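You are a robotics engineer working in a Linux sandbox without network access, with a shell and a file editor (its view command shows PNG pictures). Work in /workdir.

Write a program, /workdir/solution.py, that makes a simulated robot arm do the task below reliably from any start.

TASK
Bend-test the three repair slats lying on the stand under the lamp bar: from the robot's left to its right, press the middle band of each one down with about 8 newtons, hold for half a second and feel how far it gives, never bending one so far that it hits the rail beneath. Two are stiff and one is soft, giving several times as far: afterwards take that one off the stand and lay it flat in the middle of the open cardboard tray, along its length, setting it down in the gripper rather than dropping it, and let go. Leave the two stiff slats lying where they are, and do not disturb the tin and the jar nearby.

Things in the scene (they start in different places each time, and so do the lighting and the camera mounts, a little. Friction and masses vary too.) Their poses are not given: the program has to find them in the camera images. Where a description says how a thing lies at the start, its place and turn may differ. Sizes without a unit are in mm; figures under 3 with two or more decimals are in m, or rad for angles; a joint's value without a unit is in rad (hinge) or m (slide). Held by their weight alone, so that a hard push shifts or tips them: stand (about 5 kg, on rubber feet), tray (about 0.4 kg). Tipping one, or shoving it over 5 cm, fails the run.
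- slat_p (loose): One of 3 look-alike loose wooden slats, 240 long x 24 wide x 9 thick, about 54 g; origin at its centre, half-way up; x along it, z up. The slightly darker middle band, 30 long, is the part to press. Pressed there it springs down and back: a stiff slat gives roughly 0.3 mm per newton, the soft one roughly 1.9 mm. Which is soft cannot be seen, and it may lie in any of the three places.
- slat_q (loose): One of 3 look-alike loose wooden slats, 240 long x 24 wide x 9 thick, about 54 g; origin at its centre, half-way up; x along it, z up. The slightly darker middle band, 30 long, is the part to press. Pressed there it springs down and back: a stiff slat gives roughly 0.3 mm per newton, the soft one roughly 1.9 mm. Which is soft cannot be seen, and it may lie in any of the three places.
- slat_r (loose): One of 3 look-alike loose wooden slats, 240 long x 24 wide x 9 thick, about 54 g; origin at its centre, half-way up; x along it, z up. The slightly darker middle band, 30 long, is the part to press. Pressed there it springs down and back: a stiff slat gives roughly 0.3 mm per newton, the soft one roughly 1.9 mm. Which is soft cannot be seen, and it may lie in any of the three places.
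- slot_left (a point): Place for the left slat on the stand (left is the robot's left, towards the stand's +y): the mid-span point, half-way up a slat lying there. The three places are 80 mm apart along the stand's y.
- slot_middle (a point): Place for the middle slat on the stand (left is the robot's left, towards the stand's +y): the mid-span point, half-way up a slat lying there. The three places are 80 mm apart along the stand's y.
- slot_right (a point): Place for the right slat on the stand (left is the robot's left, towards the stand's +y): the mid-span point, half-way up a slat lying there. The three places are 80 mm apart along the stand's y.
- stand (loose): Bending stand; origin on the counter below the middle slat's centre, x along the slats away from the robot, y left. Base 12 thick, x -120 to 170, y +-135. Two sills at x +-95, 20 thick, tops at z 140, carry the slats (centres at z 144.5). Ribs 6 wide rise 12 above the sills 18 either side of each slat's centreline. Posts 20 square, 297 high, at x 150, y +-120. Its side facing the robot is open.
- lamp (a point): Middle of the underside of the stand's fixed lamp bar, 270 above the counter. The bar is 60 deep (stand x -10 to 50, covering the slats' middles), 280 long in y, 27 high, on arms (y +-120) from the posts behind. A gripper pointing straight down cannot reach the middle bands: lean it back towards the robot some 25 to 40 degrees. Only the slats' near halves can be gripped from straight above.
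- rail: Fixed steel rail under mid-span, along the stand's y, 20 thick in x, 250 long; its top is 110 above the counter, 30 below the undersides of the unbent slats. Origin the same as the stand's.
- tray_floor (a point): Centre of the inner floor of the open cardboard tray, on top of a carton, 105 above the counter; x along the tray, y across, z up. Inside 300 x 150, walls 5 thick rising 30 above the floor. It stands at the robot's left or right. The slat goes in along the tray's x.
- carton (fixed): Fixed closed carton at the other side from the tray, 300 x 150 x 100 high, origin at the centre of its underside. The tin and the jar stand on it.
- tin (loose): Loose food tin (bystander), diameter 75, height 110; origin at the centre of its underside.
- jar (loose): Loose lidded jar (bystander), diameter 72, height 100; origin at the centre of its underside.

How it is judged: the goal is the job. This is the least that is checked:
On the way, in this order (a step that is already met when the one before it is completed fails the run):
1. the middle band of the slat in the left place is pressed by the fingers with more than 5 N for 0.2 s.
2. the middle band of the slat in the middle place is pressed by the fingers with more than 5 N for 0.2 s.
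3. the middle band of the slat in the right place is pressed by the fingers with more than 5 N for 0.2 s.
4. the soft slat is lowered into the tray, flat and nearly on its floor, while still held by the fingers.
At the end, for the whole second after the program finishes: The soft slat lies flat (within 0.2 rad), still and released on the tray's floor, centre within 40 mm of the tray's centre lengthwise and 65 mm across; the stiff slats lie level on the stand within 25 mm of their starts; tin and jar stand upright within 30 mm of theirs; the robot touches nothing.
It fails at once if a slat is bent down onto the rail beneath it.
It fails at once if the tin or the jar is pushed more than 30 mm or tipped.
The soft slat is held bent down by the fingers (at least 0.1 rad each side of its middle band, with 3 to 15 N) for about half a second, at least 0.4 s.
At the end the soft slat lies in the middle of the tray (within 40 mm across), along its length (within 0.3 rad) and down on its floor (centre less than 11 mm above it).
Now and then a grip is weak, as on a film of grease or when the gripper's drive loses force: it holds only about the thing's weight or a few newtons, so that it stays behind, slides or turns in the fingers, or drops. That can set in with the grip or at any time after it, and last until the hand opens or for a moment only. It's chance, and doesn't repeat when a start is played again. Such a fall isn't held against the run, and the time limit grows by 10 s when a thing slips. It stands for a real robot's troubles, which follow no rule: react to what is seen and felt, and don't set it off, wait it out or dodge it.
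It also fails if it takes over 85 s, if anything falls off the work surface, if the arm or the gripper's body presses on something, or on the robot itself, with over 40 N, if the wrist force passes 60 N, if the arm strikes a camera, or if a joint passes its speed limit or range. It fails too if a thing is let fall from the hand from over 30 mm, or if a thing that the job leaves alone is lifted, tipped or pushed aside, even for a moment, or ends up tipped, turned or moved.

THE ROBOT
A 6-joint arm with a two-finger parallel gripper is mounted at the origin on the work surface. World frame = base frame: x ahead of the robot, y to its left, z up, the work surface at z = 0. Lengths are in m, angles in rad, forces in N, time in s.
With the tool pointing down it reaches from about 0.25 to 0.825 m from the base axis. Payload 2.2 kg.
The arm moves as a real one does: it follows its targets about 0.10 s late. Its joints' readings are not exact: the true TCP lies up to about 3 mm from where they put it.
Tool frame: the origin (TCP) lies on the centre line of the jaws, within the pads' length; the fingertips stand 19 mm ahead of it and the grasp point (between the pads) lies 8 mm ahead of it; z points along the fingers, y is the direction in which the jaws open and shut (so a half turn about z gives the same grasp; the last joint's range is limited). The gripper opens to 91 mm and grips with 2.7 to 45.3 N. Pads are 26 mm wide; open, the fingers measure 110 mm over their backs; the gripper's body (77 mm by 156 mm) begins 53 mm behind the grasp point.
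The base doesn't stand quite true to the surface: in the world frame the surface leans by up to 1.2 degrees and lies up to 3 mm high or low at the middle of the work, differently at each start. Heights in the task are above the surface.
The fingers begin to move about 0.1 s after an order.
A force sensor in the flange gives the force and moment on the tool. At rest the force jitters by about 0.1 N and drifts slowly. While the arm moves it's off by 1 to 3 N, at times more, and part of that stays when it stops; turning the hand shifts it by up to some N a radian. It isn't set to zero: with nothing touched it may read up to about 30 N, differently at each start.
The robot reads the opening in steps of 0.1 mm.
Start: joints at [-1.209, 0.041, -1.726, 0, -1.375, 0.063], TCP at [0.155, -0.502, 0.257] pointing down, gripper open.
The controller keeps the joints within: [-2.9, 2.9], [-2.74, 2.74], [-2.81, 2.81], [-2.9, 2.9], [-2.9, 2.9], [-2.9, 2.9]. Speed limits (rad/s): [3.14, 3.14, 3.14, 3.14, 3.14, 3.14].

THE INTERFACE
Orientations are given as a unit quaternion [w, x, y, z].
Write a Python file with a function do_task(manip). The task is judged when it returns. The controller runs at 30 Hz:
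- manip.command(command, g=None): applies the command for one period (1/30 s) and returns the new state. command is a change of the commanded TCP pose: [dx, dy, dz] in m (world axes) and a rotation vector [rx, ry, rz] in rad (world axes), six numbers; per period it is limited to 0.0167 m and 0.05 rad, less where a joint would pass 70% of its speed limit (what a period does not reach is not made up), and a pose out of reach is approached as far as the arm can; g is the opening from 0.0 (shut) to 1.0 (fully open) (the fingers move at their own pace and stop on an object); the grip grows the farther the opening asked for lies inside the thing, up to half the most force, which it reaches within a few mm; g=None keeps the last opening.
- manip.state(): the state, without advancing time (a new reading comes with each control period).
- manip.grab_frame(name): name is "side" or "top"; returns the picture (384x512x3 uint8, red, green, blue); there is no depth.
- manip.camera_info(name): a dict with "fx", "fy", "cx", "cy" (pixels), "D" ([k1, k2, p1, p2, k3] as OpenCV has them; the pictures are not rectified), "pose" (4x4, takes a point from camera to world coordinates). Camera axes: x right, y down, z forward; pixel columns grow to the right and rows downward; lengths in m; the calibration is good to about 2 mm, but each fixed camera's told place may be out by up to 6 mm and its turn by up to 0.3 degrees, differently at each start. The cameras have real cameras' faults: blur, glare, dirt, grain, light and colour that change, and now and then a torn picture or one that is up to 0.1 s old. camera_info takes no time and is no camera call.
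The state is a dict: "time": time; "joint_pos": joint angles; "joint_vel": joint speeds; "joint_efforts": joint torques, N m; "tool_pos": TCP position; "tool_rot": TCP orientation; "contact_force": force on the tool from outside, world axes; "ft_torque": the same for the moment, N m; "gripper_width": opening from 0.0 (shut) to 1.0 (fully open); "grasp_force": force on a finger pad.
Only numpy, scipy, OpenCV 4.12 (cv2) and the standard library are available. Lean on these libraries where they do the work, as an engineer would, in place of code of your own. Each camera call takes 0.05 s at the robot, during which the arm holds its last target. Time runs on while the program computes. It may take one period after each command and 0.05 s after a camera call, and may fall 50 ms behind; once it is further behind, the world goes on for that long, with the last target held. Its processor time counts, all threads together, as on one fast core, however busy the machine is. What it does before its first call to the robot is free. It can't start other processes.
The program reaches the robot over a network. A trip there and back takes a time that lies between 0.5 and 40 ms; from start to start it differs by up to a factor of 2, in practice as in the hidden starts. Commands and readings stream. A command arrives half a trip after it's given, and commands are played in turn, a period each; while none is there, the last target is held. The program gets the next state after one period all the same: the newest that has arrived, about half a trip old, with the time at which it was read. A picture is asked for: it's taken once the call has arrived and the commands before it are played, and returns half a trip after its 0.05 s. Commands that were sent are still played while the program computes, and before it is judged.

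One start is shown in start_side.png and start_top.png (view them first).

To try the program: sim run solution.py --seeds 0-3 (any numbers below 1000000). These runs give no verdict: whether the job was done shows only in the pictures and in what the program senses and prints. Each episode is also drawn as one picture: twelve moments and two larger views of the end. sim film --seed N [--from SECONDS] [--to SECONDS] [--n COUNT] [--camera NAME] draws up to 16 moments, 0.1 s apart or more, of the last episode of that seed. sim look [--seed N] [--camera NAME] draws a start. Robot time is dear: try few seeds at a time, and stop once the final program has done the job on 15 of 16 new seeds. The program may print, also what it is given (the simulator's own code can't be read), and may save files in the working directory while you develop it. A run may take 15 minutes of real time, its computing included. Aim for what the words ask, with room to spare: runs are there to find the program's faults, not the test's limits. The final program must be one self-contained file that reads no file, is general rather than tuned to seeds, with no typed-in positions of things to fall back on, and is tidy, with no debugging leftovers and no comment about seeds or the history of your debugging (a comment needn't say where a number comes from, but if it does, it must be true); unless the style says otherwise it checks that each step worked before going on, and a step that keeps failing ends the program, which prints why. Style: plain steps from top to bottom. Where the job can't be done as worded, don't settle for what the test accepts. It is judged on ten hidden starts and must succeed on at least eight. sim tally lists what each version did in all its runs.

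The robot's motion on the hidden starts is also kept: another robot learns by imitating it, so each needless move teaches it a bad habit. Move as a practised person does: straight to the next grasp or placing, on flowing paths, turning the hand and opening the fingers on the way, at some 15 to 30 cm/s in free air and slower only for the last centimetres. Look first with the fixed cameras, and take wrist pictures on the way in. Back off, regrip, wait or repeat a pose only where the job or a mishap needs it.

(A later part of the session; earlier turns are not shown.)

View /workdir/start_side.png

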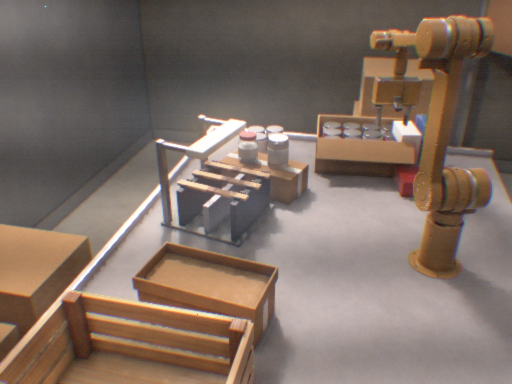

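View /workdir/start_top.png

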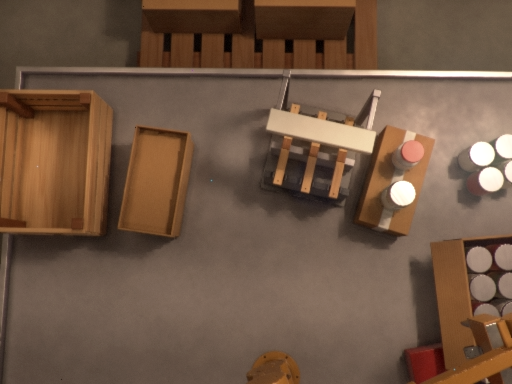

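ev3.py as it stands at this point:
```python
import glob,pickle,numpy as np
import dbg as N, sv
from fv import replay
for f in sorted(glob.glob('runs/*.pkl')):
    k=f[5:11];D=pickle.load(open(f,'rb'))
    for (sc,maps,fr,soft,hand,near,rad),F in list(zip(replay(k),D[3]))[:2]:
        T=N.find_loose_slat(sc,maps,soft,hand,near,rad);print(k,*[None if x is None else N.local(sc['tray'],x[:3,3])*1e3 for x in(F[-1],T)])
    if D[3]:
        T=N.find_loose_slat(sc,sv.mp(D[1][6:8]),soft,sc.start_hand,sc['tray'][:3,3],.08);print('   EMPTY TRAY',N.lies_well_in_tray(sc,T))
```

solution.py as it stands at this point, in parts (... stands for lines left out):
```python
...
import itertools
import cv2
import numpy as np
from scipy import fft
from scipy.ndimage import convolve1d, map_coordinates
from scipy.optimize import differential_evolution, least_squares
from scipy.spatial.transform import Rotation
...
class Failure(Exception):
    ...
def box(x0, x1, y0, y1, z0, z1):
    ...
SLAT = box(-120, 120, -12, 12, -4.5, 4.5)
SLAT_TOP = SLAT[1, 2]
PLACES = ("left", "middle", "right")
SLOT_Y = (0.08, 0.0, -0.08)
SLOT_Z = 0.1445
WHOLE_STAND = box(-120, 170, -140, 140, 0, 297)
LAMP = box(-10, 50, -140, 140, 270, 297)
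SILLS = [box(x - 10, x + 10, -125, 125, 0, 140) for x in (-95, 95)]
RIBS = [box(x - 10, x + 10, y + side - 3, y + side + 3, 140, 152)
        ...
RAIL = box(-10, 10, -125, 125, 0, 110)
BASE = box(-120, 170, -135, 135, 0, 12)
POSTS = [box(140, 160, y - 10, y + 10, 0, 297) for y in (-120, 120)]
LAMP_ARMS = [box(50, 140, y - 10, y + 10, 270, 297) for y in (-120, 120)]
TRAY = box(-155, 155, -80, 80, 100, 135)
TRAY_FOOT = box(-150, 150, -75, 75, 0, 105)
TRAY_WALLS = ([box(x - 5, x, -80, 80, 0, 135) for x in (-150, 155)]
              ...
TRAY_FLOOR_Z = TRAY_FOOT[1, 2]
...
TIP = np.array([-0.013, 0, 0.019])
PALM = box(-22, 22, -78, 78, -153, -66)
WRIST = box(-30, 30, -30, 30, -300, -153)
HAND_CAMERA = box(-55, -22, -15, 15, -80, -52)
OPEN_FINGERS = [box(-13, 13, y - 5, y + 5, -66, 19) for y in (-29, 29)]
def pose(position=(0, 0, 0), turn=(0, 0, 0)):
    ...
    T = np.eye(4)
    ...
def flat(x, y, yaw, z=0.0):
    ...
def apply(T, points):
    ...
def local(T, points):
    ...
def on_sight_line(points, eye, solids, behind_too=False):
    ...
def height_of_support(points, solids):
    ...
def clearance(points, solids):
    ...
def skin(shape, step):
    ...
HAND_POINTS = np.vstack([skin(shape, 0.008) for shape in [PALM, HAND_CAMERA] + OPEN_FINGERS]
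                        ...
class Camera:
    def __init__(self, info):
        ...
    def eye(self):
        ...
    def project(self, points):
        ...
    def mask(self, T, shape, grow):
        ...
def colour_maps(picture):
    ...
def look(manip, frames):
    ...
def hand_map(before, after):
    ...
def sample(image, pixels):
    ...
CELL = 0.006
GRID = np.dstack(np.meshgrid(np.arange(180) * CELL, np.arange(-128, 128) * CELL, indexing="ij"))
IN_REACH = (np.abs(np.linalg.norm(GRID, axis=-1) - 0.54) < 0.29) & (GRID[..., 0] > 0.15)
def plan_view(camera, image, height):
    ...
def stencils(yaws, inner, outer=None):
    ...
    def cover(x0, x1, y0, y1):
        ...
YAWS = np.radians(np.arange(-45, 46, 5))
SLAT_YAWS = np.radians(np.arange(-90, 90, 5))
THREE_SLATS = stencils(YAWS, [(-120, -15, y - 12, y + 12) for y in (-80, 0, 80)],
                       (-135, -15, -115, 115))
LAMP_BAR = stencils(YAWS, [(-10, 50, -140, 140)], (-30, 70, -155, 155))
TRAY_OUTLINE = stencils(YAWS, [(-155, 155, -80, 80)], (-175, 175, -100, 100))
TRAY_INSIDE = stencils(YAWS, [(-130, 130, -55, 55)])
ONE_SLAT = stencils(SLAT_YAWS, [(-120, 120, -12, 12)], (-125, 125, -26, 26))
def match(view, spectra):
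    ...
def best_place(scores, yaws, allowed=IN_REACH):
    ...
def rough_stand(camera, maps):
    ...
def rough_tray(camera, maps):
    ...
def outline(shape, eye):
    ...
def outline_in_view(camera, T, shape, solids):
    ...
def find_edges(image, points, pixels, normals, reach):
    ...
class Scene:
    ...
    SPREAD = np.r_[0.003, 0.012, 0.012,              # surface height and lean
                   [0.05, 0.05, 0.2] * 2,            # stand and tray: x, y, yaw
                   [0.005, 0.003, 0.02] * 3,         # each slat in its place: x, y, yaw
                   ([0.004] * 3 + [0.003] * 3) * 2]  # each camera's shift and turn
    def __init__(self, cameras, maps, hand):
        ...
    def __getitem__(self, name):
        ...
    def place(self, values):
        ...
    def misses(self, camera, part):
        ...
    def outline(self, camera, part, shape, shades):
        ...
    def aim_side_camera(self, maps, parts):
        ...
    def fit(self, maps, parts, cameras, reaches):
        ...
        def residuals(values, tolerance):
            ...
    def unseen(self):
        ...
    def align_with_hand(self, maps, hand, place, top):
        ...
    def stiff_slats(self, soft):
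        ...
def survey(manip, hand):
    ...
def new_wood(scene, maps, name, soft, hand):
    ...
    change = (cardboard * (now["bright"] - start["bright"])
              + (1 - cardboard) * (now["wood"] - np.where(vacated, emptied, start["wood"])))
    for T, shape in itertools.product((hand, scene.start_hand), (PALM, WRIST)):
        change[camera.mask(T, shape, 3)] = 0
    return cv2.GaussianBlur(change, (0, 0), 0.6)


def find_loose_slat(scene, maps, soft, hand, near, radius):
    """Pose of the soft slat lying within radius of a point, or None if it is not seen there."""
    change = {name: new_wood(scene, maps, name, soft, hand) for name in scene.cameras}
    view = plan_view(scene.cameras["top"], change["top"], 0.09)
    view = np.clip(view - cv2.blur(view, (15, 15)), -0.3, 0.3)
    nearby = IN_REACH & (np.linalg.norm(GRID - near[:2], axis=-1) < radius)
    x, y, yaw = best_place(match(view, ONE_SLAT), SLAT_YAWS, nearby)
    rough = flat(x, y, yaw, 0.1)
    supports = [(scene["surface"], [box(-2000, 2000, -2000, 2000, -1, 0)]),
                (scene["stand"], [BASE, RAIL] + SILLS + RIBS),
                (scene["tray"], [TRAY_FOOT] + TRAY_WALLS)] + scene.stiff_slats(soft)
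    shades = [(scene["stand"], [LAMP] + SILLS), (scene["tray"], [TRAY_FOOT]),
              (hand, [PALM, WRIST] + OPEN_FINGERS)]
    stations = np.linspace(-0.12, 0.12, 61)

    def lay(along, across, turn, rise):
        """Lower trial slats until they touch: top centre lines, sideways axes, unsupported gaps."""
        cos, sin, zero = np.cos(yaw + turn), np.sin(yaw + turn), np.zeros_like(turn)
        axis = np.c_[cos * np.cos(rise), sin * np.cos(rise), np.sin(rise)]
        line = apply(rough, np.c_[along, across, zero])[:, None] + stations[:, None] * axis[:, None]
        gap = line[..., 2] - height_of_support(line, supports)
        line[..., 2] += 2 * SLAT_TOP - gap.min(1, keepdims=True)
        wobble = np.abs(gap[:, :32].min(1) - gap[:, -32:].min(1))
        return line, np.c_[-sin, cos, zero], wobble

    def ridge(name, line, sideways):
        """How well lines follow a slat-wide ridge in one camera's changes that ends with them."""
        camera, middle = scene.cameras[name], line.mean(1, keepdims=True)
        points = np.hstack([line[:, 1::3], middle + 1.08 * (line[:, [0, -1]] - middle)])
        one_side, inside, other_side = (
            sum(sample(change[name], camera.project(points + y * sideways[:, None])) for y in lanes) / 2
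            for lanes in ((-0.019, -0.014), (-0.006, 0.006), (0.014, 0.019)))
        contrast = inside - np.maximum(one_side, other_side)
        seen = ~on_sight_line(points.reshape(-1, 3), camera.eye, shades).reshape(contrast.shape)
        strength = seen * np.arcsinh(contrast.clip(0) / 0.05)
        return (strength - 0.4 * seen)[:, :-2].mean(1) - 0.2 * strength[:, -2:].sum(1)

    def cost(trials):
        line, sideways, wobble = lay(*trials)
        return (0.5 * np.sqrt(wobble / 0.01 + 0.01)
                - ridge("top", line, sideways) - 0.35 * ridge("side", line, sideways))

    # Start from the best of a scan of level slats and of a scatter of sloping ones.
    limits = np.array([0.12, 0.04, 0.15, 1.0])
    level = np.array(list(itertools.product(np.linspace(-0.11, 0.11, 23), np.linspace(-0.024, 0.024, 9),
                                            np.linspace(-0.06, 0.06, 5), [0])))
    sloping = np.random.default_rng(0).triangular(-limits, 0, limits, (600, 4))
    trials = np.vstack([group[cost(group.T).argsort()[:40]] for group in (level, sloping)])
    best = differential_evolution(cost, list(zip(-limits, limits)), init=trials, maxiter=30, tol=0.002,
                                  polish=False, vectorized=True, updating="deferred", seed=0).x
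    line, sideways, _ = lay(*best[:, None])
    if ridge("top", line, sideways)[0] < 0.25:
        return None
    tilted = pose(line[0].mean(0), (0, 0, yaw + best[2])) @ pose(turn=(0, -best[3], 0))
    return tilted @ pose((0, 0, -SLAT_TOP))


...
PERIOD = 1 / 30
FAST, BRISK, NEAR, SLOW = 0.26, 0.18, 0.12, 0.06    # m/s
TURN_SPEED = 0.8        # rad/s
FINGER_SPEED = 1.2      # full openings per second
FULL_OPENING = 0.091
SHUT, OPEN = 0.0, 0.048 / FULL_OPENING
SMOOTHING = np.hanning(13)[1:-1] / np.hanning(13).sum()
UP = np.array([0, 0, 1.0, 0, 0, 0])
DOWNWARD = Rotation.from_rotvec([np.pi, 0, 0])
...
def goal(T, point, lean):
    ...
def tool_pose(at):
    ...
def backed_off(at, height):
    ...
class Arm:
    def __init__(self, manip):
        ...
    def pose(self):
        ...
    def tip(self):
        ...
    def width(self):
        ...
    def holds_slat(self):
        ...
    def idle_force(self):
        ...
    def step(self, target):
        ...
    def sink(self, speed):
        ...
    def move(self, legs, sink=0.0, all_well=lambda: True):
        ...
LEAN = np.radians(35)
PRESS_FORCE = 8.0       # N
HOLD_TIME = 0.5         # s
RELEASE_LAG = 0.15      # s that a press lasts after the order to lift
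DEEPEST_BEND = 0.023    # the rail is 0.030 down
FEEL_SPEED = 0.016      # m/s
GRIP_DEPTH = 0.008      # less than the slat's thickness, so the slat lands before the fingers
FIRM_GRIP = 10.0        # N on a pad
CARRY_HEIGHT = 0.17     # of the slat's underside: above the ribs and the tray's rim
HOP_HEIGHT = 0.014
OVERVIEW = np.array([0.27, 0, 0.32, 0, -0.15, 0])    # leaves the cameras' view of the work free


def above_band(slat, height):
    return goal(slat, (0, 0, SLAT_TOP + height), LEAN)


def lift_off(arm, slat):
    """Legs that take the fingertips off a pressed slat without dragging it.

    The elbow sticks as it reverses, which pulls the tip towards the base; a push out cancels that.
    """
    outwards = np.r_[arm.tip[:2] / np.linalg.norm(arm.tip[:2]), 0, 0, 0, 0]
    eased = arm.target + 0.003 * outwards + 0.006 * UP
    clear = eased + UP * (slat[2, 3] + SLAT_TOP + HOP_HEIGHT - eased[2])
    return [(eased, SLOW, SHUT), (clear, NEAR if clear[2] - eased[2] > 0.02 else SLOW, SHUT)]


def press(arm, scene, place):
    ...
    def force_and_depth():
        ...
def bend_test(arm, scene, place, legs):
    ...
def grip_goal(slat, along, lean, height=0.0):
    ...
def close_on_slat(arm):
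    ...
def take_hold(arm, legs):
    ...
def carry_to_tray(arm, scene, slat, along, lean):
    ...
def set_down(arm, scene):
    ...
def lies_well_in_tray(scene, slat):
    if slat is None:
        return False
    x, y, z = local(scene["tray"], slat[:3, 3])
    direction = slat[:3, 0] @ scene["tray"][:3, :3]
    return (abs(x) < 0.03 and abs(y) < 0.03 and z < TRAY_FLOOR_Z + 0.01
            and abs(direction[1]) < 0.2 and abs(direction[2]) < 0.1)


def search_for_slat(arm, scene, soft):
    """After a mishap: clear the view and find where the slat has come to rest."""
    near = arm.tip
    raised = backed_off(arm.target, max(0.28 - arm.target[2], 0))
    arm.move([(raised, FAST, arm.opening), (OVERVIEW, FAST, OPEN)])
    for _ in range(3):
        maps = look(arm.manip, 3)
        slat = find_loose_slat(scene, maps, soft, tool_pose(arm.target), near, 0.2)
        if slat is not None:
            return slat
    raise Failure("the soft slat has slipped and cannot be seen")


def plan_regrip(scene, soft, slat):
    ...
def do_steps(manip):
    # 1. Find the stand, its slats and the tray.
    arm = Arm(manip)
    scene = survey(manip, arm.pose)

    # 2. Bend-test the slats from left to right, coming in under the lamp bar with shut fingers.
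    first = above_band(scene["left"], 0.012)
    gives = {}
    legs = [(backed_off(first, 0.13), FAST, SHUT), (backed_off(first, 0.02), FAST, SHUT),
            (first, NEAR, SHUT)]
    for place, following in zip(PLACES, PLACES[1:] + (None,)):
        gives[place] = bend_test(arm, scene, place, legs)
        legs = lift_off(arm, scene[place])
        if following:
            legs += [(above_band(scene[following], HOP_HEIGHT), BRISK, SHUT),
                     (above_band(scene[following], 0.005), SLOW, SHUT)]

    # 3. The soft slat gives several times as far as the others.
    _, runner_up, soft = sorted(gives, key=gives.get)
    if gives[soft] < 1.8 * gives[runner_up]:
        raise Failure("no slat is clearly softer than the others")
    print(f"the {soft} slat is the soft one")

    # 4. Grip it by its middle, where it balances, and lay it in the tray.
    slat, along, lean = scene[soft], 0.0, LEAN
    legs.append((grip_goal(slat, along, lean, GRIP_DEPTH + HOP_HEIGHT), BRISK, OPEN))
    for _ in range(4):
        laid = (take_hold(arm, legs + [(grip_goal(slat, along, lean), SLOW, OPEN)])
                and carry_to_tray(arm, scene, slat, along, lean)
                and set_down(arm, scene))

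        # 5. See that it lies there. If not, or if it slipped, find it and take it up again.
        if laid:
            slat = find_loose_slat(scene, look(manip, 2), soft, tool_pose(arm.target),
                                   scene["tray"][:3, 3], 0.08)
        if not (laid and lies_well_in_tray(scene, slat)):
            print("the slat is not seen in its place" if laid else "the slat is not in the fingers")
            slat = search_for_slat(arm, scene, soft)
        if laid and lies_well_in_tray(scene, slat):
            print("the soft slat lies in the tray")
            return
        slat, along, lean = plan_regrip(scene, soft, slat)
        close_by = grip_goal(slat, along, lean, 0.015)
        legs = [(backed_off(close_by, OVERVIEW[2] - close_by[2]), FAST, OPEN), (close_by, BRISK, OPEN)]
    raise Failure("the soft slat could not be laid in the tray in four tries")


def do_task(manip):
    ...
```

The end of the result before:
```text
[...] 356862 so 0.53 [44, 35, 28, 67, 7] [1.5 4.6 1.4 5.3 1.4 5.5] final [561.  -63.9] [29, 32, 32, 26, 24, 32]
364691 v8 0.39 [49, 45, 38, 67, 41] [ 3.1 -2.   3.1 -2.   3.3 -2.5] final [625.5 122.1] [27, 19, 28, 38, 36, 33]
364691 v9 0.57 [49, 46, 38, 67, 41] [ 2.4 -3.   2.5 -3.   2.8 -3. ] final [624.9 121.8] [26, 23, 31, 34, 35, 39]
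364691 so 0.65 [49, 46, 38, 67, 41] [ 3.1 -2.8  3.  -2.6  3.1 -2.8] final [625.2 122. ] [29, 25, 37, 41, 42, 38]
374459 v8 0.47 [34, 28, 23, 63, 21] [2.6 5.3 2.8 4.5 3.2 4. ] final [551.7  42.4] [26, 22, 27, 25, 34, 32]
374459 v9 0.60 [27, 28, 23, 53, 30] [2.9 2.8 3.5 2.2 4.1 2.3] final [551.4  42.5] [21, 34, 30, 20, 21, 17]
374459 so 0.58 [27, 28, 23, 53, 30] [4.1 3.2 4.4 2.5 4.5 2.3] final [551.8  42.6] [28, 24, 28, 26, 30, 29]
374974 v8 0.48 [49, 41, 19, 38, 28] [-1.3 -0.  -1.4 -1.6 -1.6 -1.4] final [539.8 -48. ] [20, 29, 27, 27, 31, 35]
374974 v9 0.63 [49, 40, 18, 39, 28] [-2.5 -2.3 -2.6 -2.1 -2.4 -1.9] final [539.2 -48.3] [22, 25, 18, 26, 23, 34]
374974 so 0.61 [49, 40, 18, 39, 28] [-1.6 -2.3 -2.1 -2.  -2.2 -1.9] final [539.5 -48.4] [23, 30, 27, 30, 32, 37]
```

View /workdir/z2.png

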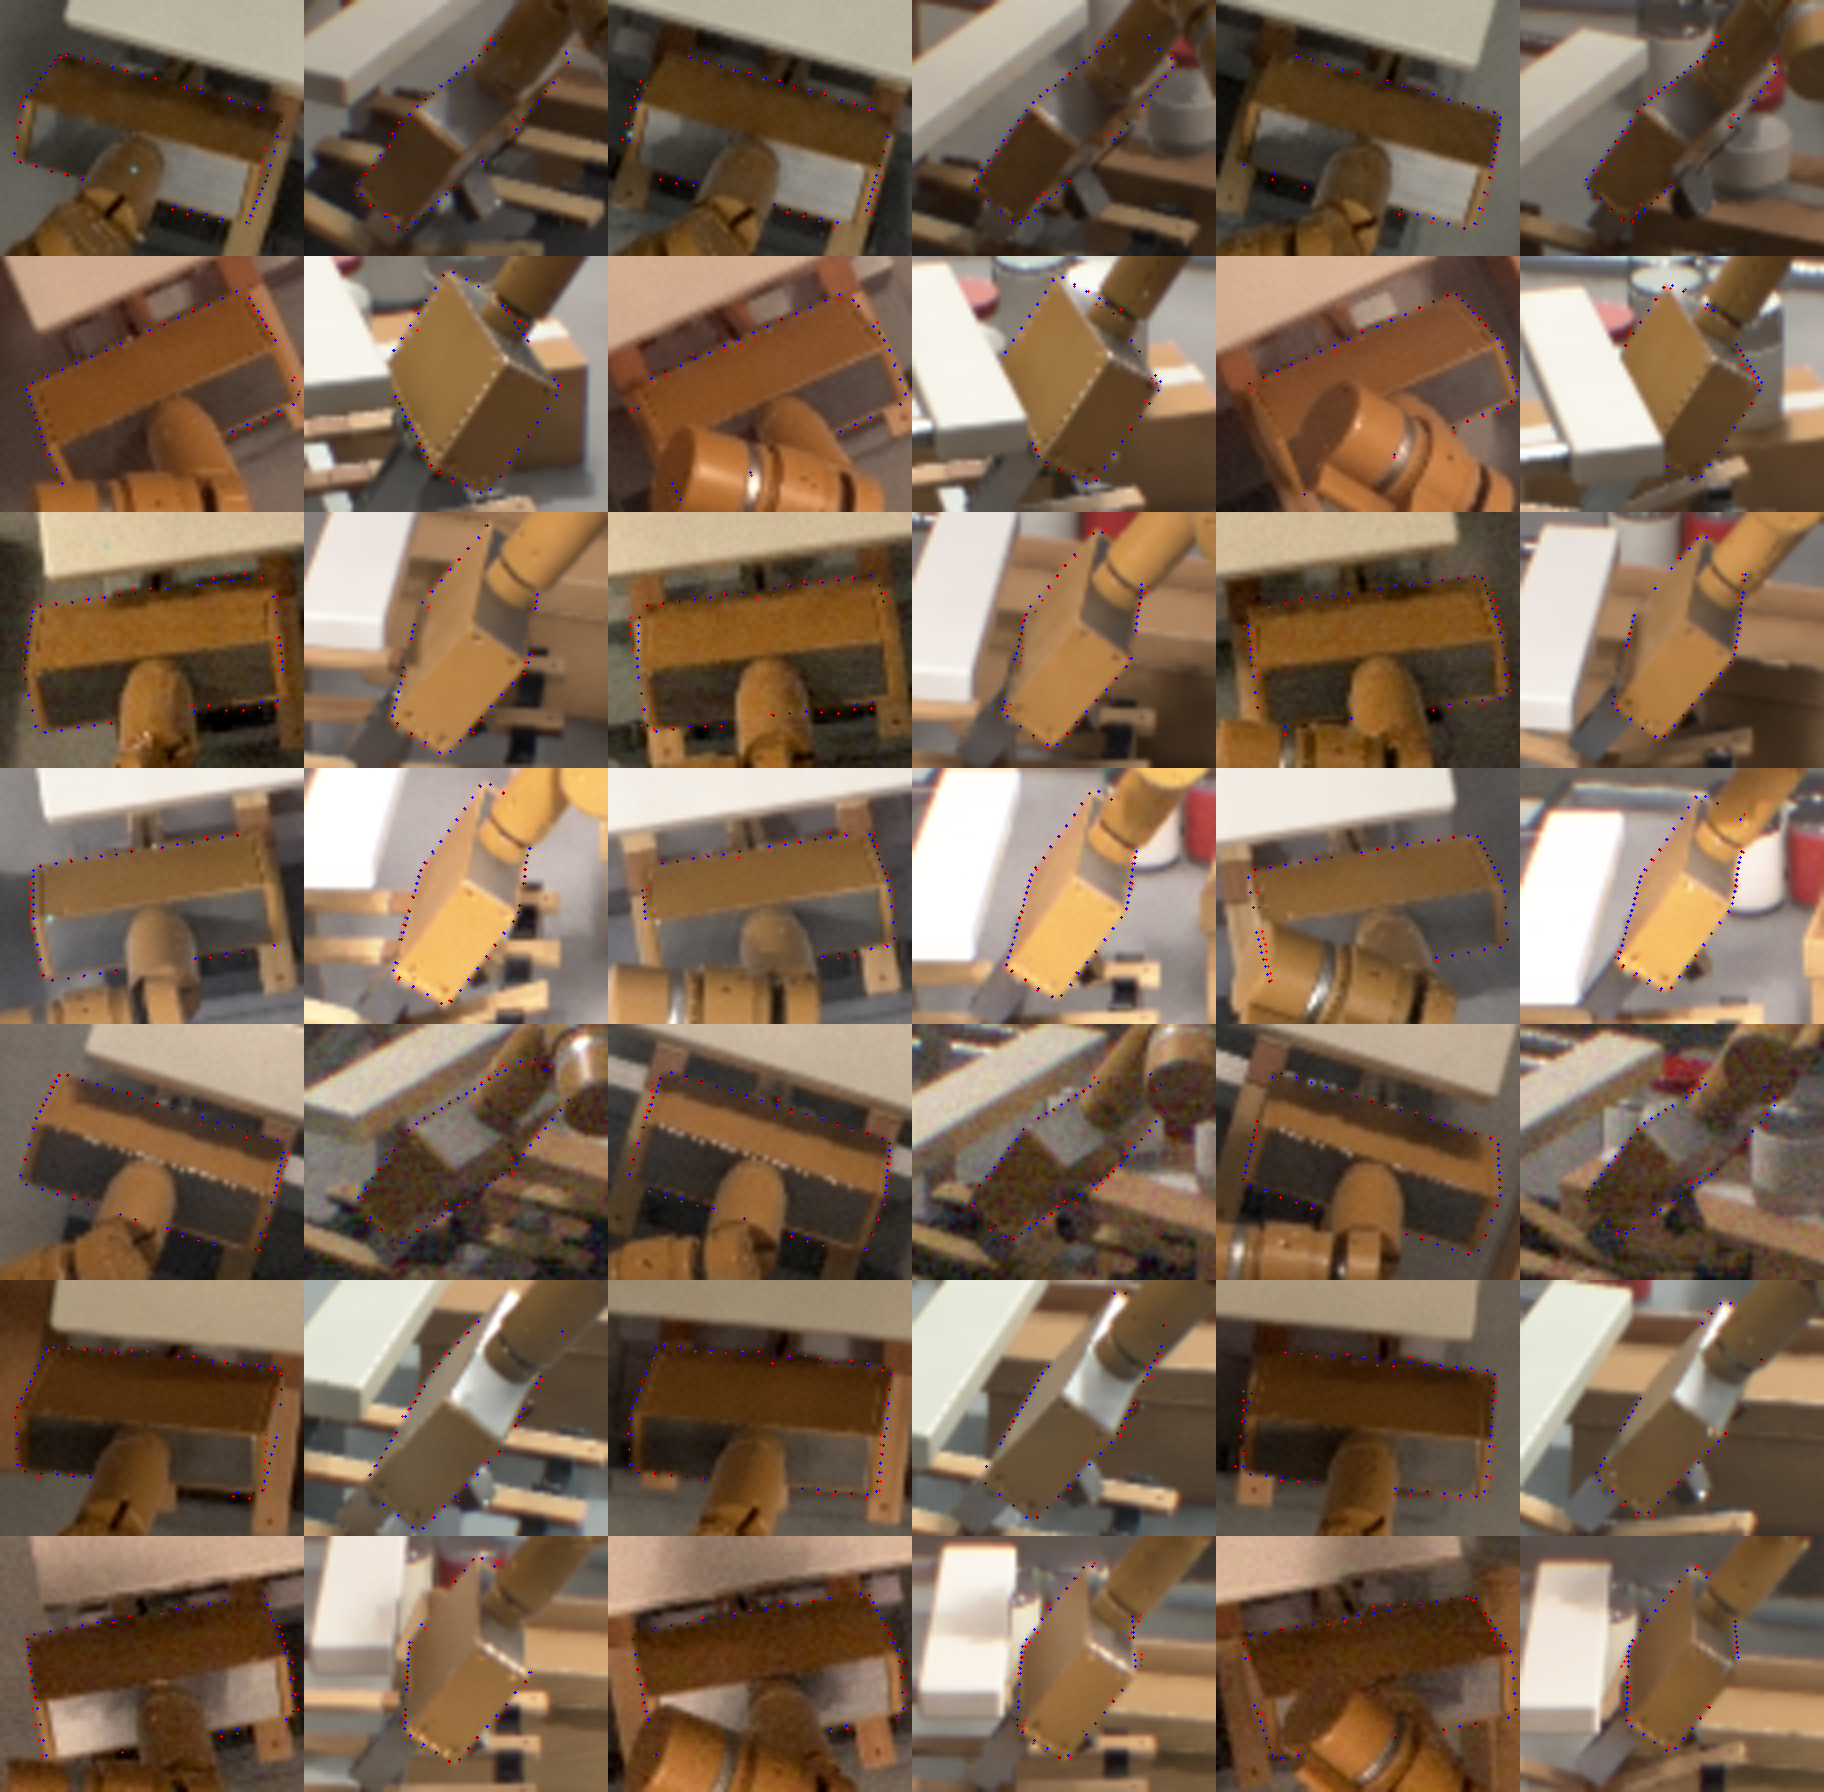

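```bash
cd /workdir; python3 - <<'E'
t=open('solution.py').read()
def rep(a,b):
    global t
    assert t.count(a)==1,a
    t=t.replace(a,b)
a=t.index('def find_loose_slat');b=t.index('    supports = [')
t=t[:a]+'''def find_fallen_slat(scene, maps, soft, hand, near):
    """Pose of the soft slat, lying any way round near a point, or None if it is not seen."""
    view = plan_view(scene.cameras["top"], new_wood(scene, maps, "top", soft, hand), 0.09)
    view = np.clip(view - cv2.blur(view, (15, 15)), -0.3, 0.3)
    nearby = IN_REACH & (np.linalg.norm(GRID - near[:2], axis=-1) < 0.2)
    place = best_place(match(view, ONE_SLAT), SLAT_YAWS, nearby)
    return fit_loose_slat(scene, maps, soft, hand, flat(*place, 0.1), np.array([0.12, 0.04, 0.15, 1.0]))


def find_laid_slat(scene, maps, soft, hand):
    """Pose of the soft slat, lying level along the tray's middle, or None if it is not seen."""
    return fit_loose_slat(scene, maps, soft, hand, scene["tray"], np.array([0.04, 0.04, 0.15, 0.005]))


def fit_loose_slat(scene, maps, soft, hand, rough, limits):
    """Best resting pose within limits (along, across, turn, slope) of a rough one, or None."""
    change = {name: new_wood(scene, maps, name, soft, hand) for name in scene.cameras}
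    yaw = np.arctan2(rough[1, 0], rough[0, 0])
'''+t[b:]
rep('''    limits = np.array([0.12, 0.04, 0.15, 1.0])
    level = np.array(list(itertools.product(np.linspace(-0.11, 0.11, 23), np.linspace(-0.024, 0.024, 9),
                                            np.linspace(-0.06, 0.06, 5), [0])))
''','''    level = limits * list(itertools.product(np.linspace(-0.9, 0.9, 23), np.linspace(-0.6, 0.6, 9),
                                            np.linspace(-0.4, 0.4, 5), [0]))
''')
rep('''            slat = find_loose_slat(scene, look(manip, 2), soft, tool_pose(arm.target),
                                   scene["tray"][:3, 3], 0.08)
''','''            slat = find_laid_slat(scene, look(manip, 2), soft, tool_pose(arm.target))
''')
rep('''        maps = look(arm.manip, 3)
        slat = find_loose_slat(scene, maps, soft, tool_pose(arm.target), near, 0.2)
''','''        slat = find_fallen_slat(scene, look(arm.manip, 3), soft, tool_pose(arm.target), near)
''')
rep('(abs(x) < 0.03 and','(abs(x) < 0.025 and')
rep('''Legs that take the fingertips off a pressed slat without dragging it.

    The elbow sticks as it reverses, which pulls the tip towards the base; a push out cancels that.''','''Legs that take the fingertips off a pressed slat with little drag.

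    The elbow sticks as it reverses, which pulls the tip towards the base; a push out counters that.''')
rep('''CARRY_HEIGHT = 0.17     # of the slat's underside: above the ribs and the tray's rim
HOP_HEIGHT = 0.014
''','''CARRY_HEIGHT = 0.17     # of the slat's underside: above the ribs and the tray's rim
HOP_HEIGHT = 0.014      # of the fingertips over the slats, going from one to the next
''')
open('solution.py','w').write(t)
open('dbg.py','w').write(t.replace('    if ridge("top", line, sideways)[0] < 0.25:','    print("  score %.2f"%ridge("top", line, sideways)[0],end=" ")\n    if ridge("top", line, sideways)[0] < 0.25:'))
e=open('ev3.py').read().replace("T=N.find_loose_slat(sc,maps,soft,hand,near,rad)","T=N.find_laid_slat(sc,maps,soft,hand) if rad<.1 else N.find_fallen_slat(sc,maps,soft,hand,near)").replace("N.find_loose_slat(sc,sv.mp(D[1][6:8]),soft,sc.start_hand,sc['tray'][:3,3],.08)","N.find_laid_slat(sc,sv.mp(D[1][6:8]),soft,sc.start_hand)")
open('ev3.py','w').write(e)
E
OMP_NUM_THREADS=1 OPENBLAS_NUM_THREADS=1 python3 ev3.py
```

```text
  score 0.85 305544 [ -0.1  -6.2 109.5] [  2.8  -9.9 109.5]
  score -0.35    EMPTY TRAY False
  score 0.84 320311 [ 38.6   0.1 134.1] [ -5.    5.  109.8]
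  score 1.61 320311 [-31.7   2.1 124.5] [ -4.9   5.2 109.5]
  score -0.32    EMPTY TRAY False
  score 1.34 332380 [ -2.    1.7 109.5] [ -2.5   3.9 109.5]
  score -0.22    EMPTY TRAY False
  score 1.47 336197 [ 117.  -264.2  144.5] [ 111.8 -269.1  144.5]
  score -0.33    EMPTY TRAY False
  score 1.39 339302 [ 174.9 -312.4  144.5] [ 169.3 -315.1  144.5]
  score 0.85 339302 [ -2.8  -1.4 109.5] [ -2.   -2.6 109.7]
  score -0.38    EMPTY TRAY False
  score 1.48 341021 [  5.1 -16.8 109.5] [  3.7 -17.5 109.5]
  score 0.96 341021 [ -0.3   1.5 109.5] [ -1.    0.  109.5]
  score -0.35    EMPTY TRAY False
  score 1.61 344261 [185.4 324.8 153.5] [182.3 323.9 153.5]
  score 1.10 344261 [  0.3   3.7 109.5] [  0.3   5.6 109.5]
  score -0.30    EMPTY TRAY False
  score 0.81 350102 None [  2.6  -2.9 109.6]
  score 1.12 350102 [  1.8  -2.6 109.5] [  2.1  -2.6 109.5]
  score -0.21    EMPTY TRAY False
  score 2.56 350501 [ 44.  169.3   4.5] [ 40.5 169.1   4.5]
  score 1.41 350501 [ -1.6   1.1 109.5] [ -1.8   1.8 110.6]
  score 0.02    EMPTY TRAY False
  score 1.62 356862 [46.9 92.5  4.5] [43.3 89.   4.5]
  score -0.18    EMPTY TRAY False
  score 0.99 364691 None [ -0.9  -0.6 110.7]
  score 1.99 364691 None [ -0.4  -0.7 109.5]
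  score -0.36    EMPTY TRAY False
  score 1.53 374459 [ 120.  -330.4  144.5] [ 120.6 -330.3  144.5]
  score 0.97 374459 [  3.7  -0.6 109.5] [  3.6  -1.9 109.5]
  score -0.37    EMPTY TRAY False
  score 1.31 374974 [ -1.9   4.1 109.5] [ -1.5   4.1 109.5]
  score 0.83 374974 [-28.8  53.8 109.5] [ -1.1   0.2 110.4]
  score -0.13    EMPTY TRAY False
```

```bash
cd /workdir; sim run solution.py --seeds 300-307 | grep -v "is the soft\|drawn\|printed"
```

```text
seed 300: ran (20.76 s, 0.67 s of it while the program computed)
  peaks (forces smoothed over 0.04 s; joint_speed as a share of its limit): {'wrist_N': 8.05, 'joint_speed': 0.42}
    left slat: gave 21.0 mm under 7.9 N
    middle slat: gave 3.8 mm under 8.6 N
    right slat: gave 3.7 mm under 8.2 N
    the soft slat lies in the tray
seed 301: ran (19.85 s, 0.62 s of it while the program computed)
  peaks (forces smoothed over 0.04 s; joint_speed as a share of its limit): {'wrist_N': 8.26, 'joint_speed': 0.39}
    left slat: gave 4.3 mm under 7.3 N
    middle slat: gave 19.5 mm under 7.7 N
    right slat: gave 4.2 mm under 7.5 N
    the soft slat lies in the tray
seed 302: ran (19.36 s, 0.68 s of it while the program computed)
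  peaks (forces smoothed over 0.04 s; joint_speed as a share of its limit): {'wrist_N': 8.97, 'joint_speed': 0.31}
    left slat: gave 4.4 mm under 9.0 N
    middle slat: gave 22.1 mm under 7.3 N
    right slat: gave 4.2 mm under 7.9 N
    the soft slat lies in the tray
seed 303: ran (19.88 s, 0.69 s of it while the program computed)
  peaks (forces smoothed over 0.04 s; joint_speed as a share of its limit): {'wrist_N': 7.74, 'joint_speed': 0.24}
    left slat: gave 3.4 mm under 7.9 N
    middle slat: gave 20.2 mm under 7.7 N
    right slat: gave 3.7 mm under 7.9 N
    the soft slat lies in the tray
seed 304: ran (20.19 s, 0.82 s of it while the program computed)
  peaks (forces smoothed over 0.04 s; joint_speed as a share of its limit): {'wrist_N': 8.3, 'joint_speed': 0.43}
    left slat: gave 23.0 mm under 7.0 N
    middle slat: gave 3.7 mm under 7.5 N
    right slat: gave 3.9 mm under 7.5 N
    the soft slat lies in the tray
seed 305: ran (20.35 s, 0.72 s of it while the program computed)
  peaks (forces smoothed over 0.04 s; joint_speed as a share of its limit): {'wrist_N': 7.88, 'joint_speed': 0.41}
    left slat: gave 3.5 mm under 7.4 N
    middle slat: gave 20.4 mm under 7.5 N
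    right slat: gave 3.8 mm under 8.1 N
    the soft slat lies in the tray
seed 306: ran (18.77 s, 0.57 s of it while the program computed)
  peaks (forces smoothed over 0.04 s; joint_speed as a share of its limit): {'wrist_N': 8.06, 'joint_speed': 0.39}
    left slat: gave 4.2 mm under 7.5 N
    middle slat: gave 3.6 mm under 7.8 N
    right slat: gave 20.3 mm under 7.7 N
    the soft slat lies in the tray
seed 307: ran (20.3 s, 0.6 s of it while the program computed)
  peaks (forces smoothed over 0.04 s; joint_speed as a share of its limit): {'wrist_N': 8.82, 'joint_speed': 0.22}
    left slat: gave 22.2 mm under 7.8 N
    middle slat: gave 3.6 mm under 8.5 N
    right slat: gave 4.1 mm under 7.9 N
    the soft slat lies in the tray
8 run
```

```bash
cd /workdir; sim run solution.py --seeds 308-315 | grep -v "is the soft\|drawn\|printed"; sim tally | tail -1; python3 - <<'E'
import cv2,glob,numpy as np
for h in range(2):
    o=[cv2.resize(cv2.imread(sorted(glob.glob(f'pics/film_*_{s}.png'))[-1])[675:],None,fx=.8,fy=.8,interpolation=cv2.INTER_AREA) for s in range(300+8*h,308+8*h)]
    cv2.imwrite(f'end{h}.png',np.vstack([np.hstack(o[i:i+2]) for i in range(0,8,2)]))
E
grep -n -i "seed\|debug\|pickle\|open(" solution.py; wc -l solution.py
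```

View /workdir/end0.png

View /workdir/end1.png

```text
seed 308: ran (19.37 s, 0.5 s of it while the program computed)
  peaks (forces smoothed over 0.04 s; joint_speed as a share of its limit): {'wrist_N': 8.45, 'joint_speed': 0.22}
    left slat: gave 4.0 mm under 8.6 N
    middle slat: gave 20.1 mm under 7.3 N
    right slat: gave 4.0 mm under 7.9 N
    the soft slat lies in the tray
seed 309: ran (19.58 s, 0.62 s of it while the program computed)
  peaks (forces smoothed over 0.04 s; joint_speed as a share of its limit): {'wrist_N': 9.39, 'joint_speed': 0.24}
    left slat: gave 5.0 mm under 8.7 N
    middle slat: gave 20.6 mm under 8.3 N
    right slat: gave 3.9 mm under 7.7 N
    the soft slat lies in the tray
seed 310: ran (20.06 s, 0.62 s of it while the program computed)
  peaks (forces smoothed over 0.04 s; joint_speed as a share of its limit): {'wrist_N': 8.95, 'joint_speed': 0.43}
    left slat: gave 22.3 mm under 7.8 N
    middle slat: gave 4.3 mm under 8.3 N
    right slat: gave 4.6 mm under 9.3 N
    the soft slat lies in the tray
seed 311: ran (19.02 s, 0.52 s of it while the program computed)
  peaks (forces smoothed over 0.04 s; joint_speed as a share of its limit): {'wrist_N': 8.19, 'joint_speed': 0.29}
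    left slat: gave 3.9 mm under 7.6 N
    middle slat: gave 21.4 mm under 7.2 N
    right slat: gave 3.8 mm under 8.2 N
    the soft slat lies in the tray
seed 312: ran (20.06 s, 0.89 s of it while the program computed)
  peaks (forces smoothed over 0.04 s; joint_speed as a share of its limit): {'wrist_N': 9.16, 'joint_speed': 0.34}
    left slat: gave 4.3 mm under 8.3 N
    middle slat: gave 20.6 mm under 7.7 N
    right slat: gave 4.2 mm under 8.3 N
    the soft slat lies in the tray
seed 313: ran (19.96 s, 0.78 s of it while the program computed)
  peaks (forces smoothed over 0.04 s; joint_speed as a share of its limit): {'wrist_N': 8.59, 'joint_speed': 0.44}
    left slat: gave 4.5 mm under 8.1 N
    middle slat: gave 20.9 mm under 8.2 N
    right slat: gave 4.0 mm under 8.6 N
    the soft slat lies in the tray
seed 314: ran (19.32 s, 0.8 s of it while the program computed)
  peaks (forces smoothed over 0.04 s; joint_speed as a share of its limit): {'wrist_N': 9.04, 'joint_speed': 0.29}
    left slat: gave 3.7 mm under 7.5 N
    middle slat: gave 4.3 mm under 8.3 N
    right slat: gave 21.3 mm under 7.9 N
    the soft slat lies in the tray
seed 315: ran (20.81 s, 0.57 s of it while the program computed)
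  peaks (forces smoothed over 0.04 s; joint_speed as a share of its limit): {'wrist_N': 9.65, 'joint_speed': 0.44}
    left slat: gave 20.8 mm under 8.0 N
    middle slat: gave 4.0 mm under 8.1 N
    right slat: gave 4.7 mm under 8.2 N
    the soft slat lies in the tray
8 run
version 12, solution.py as it stands: 16 runs, on seeds 300-315; peak wrist force 10 N, highest fall 0 mm, largest shift of a thing to be left alone 3 mm
457:                                  polish=False, vectorized=True, updating="deferred", seed=0).x
822 solution.py
```

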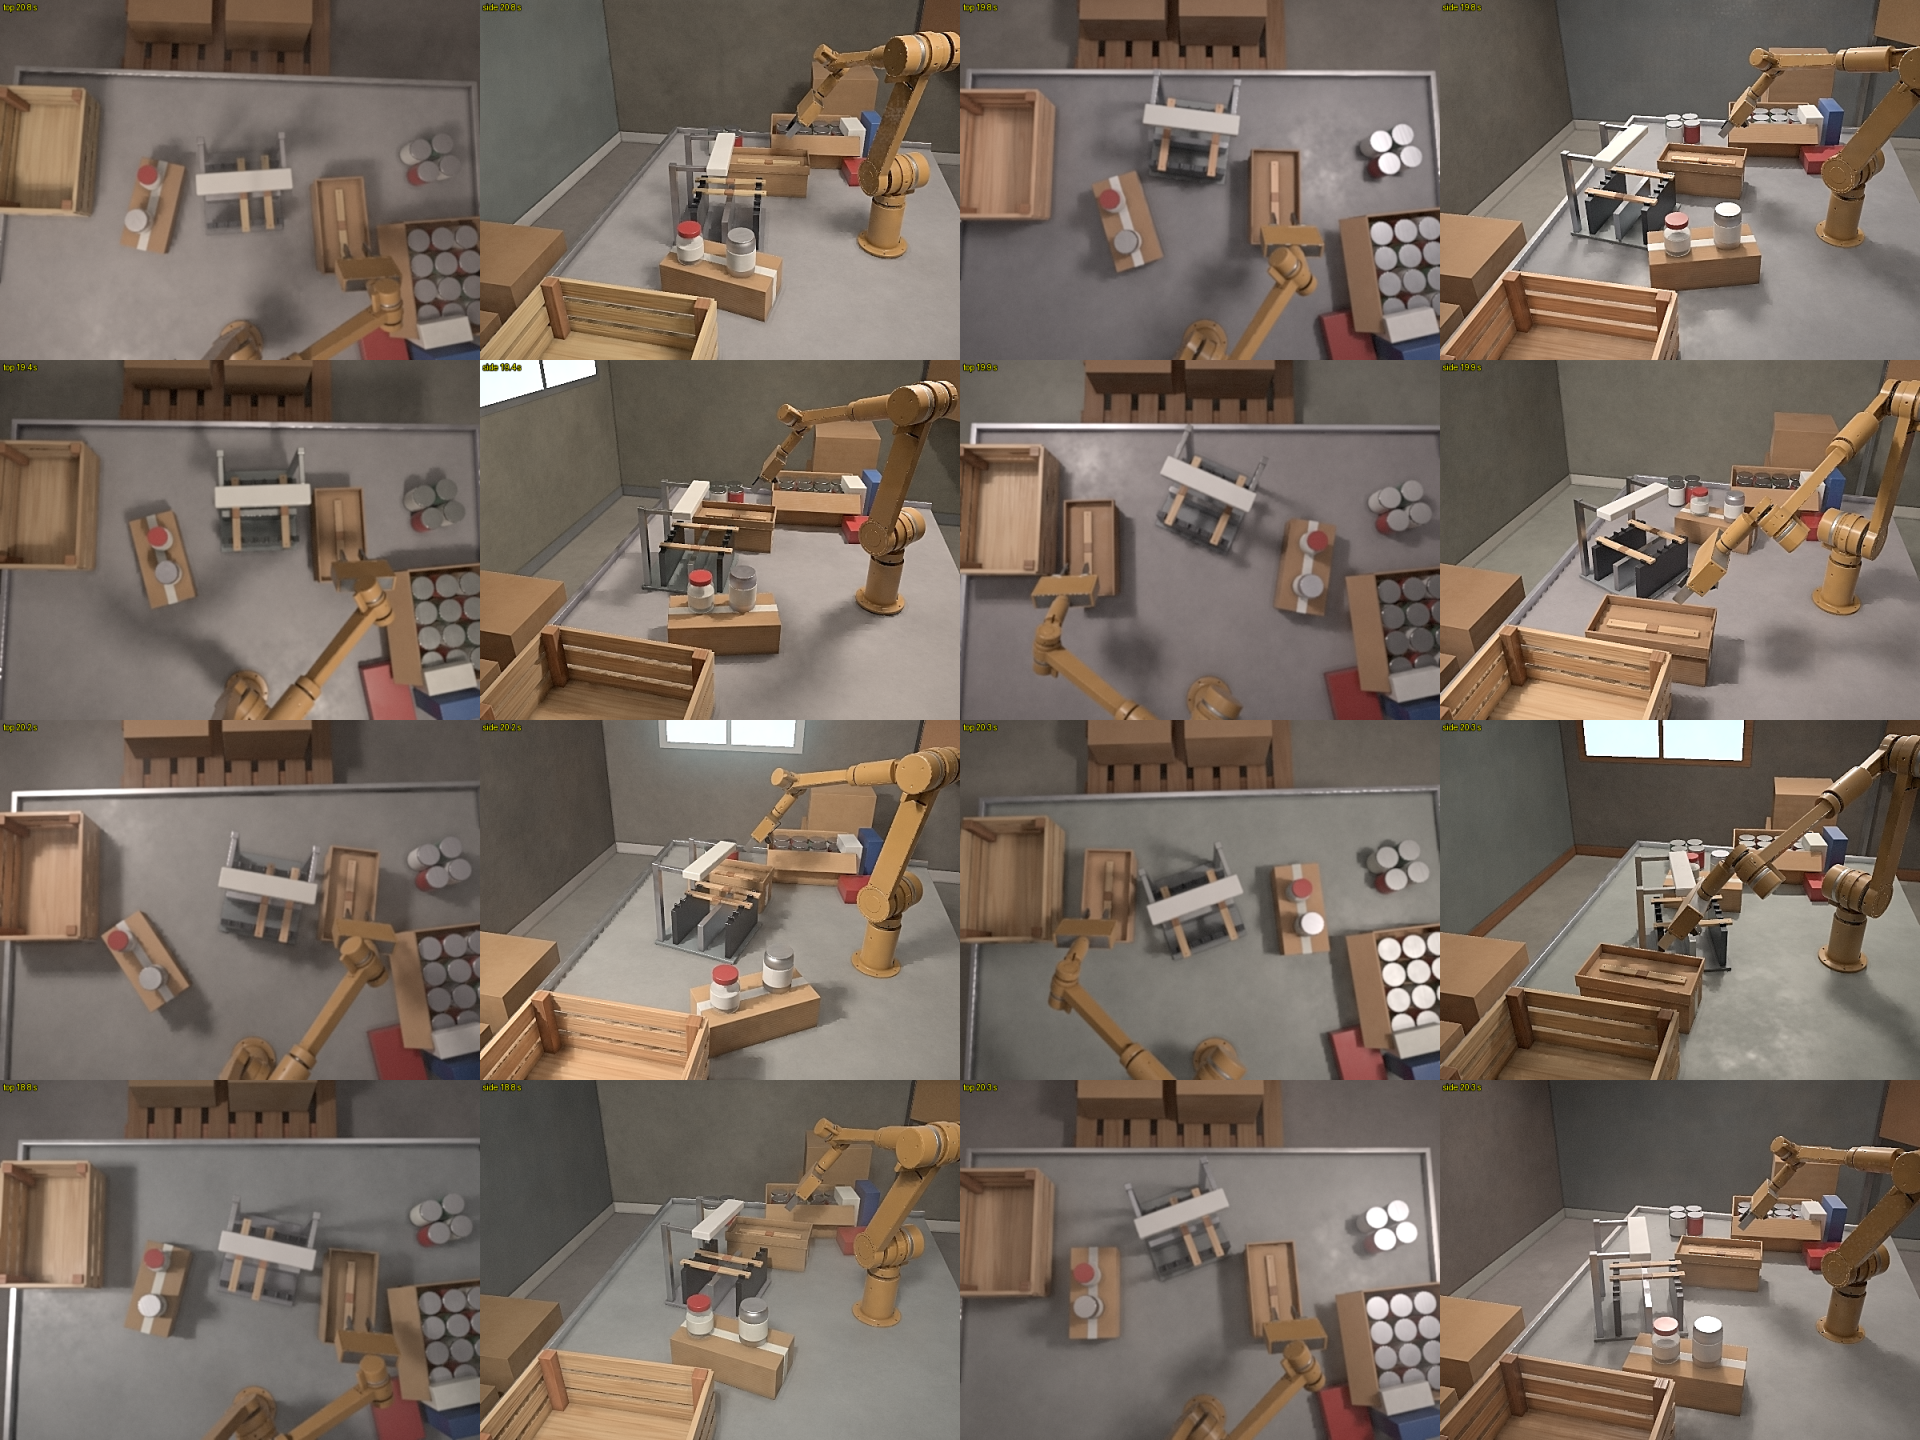

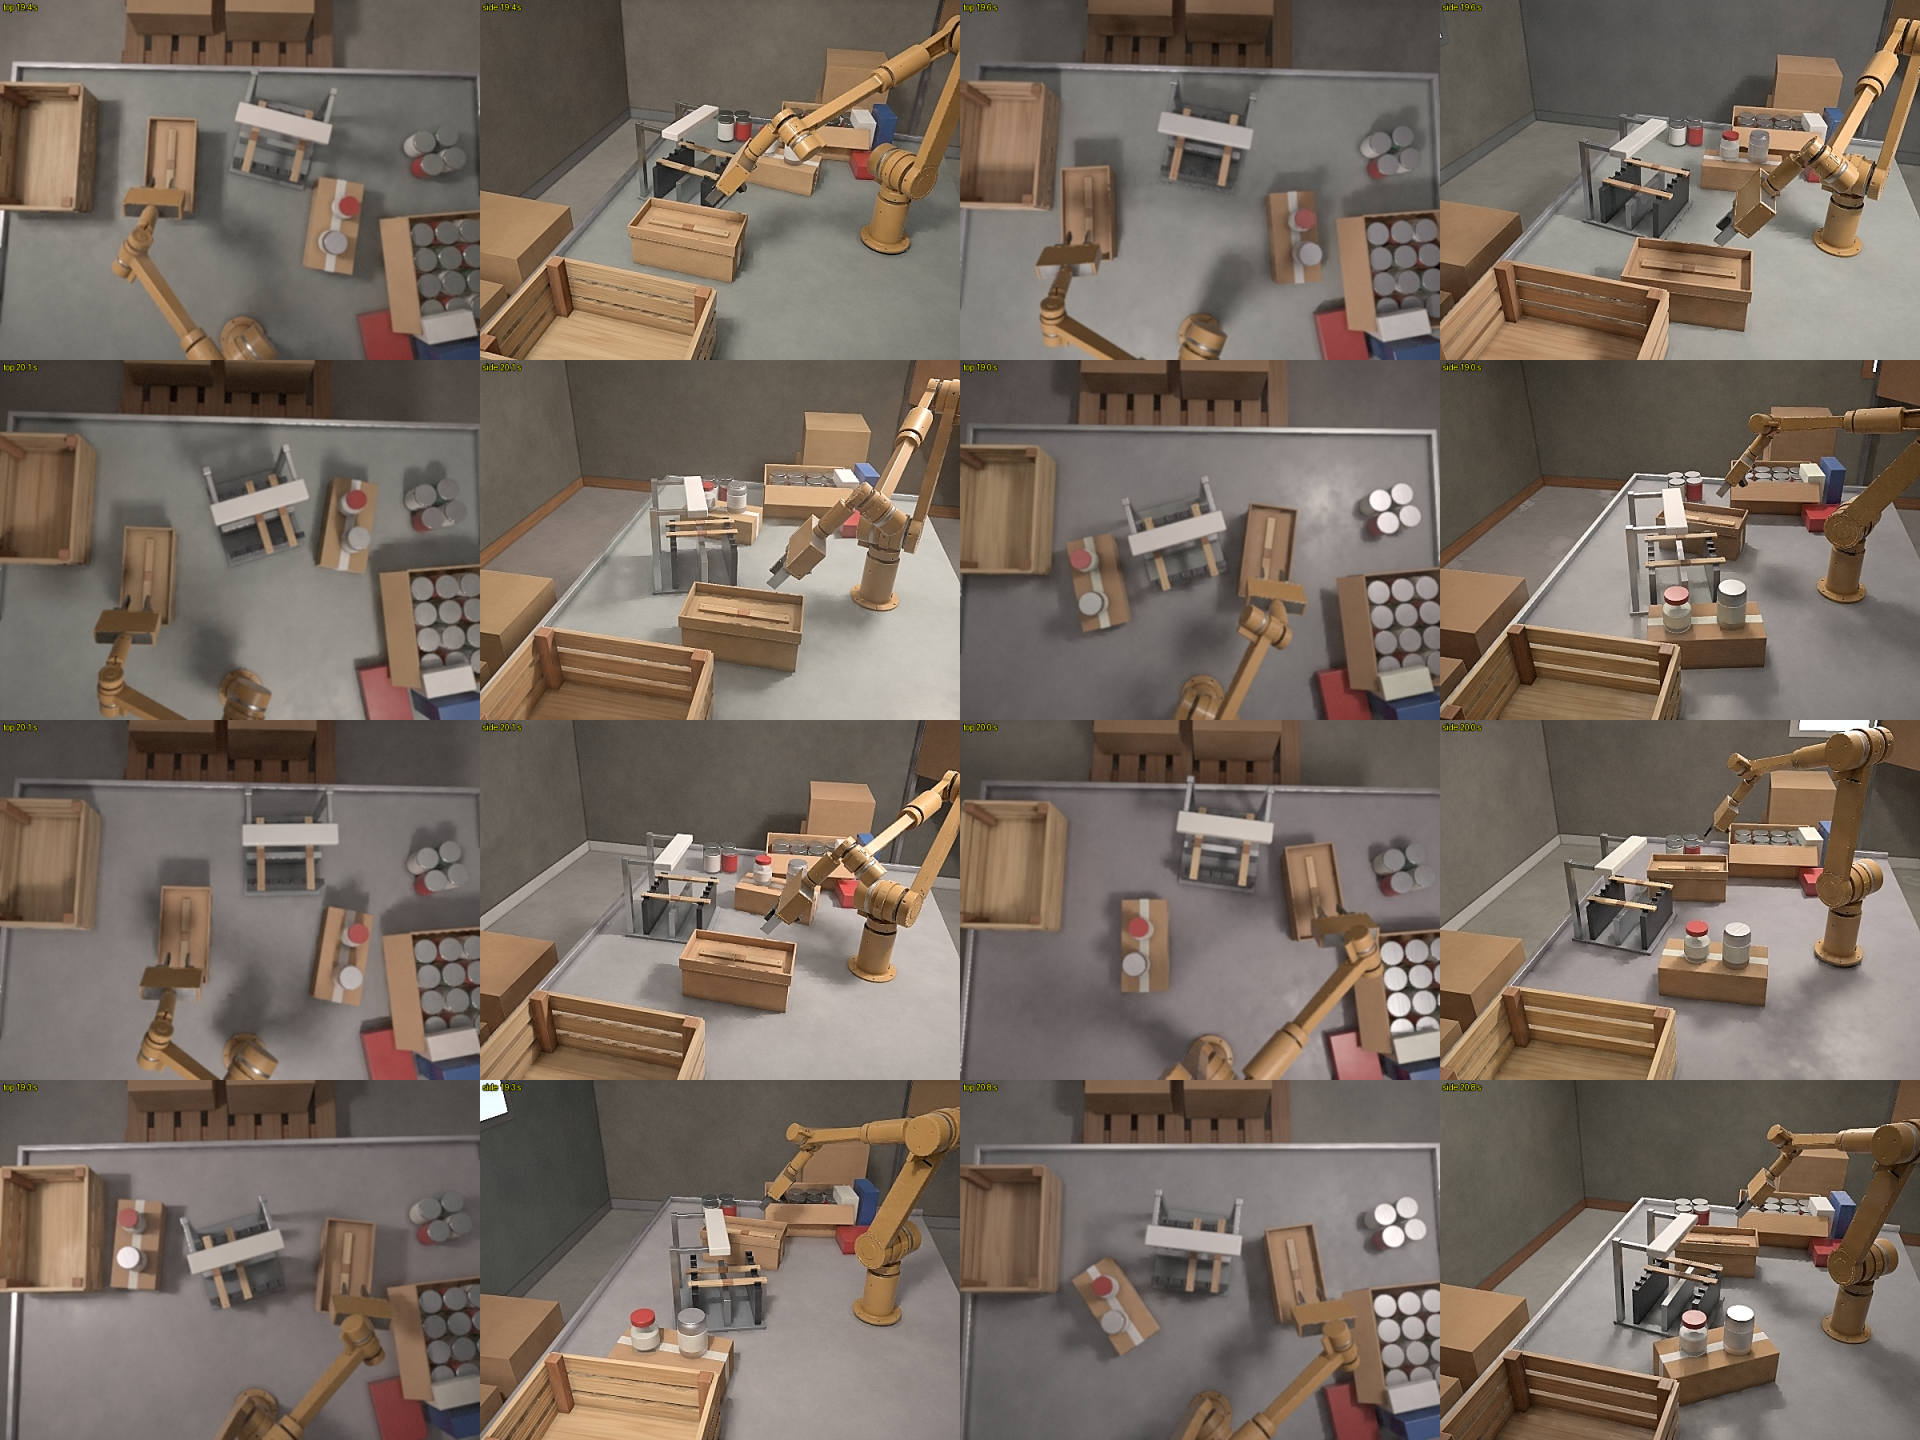

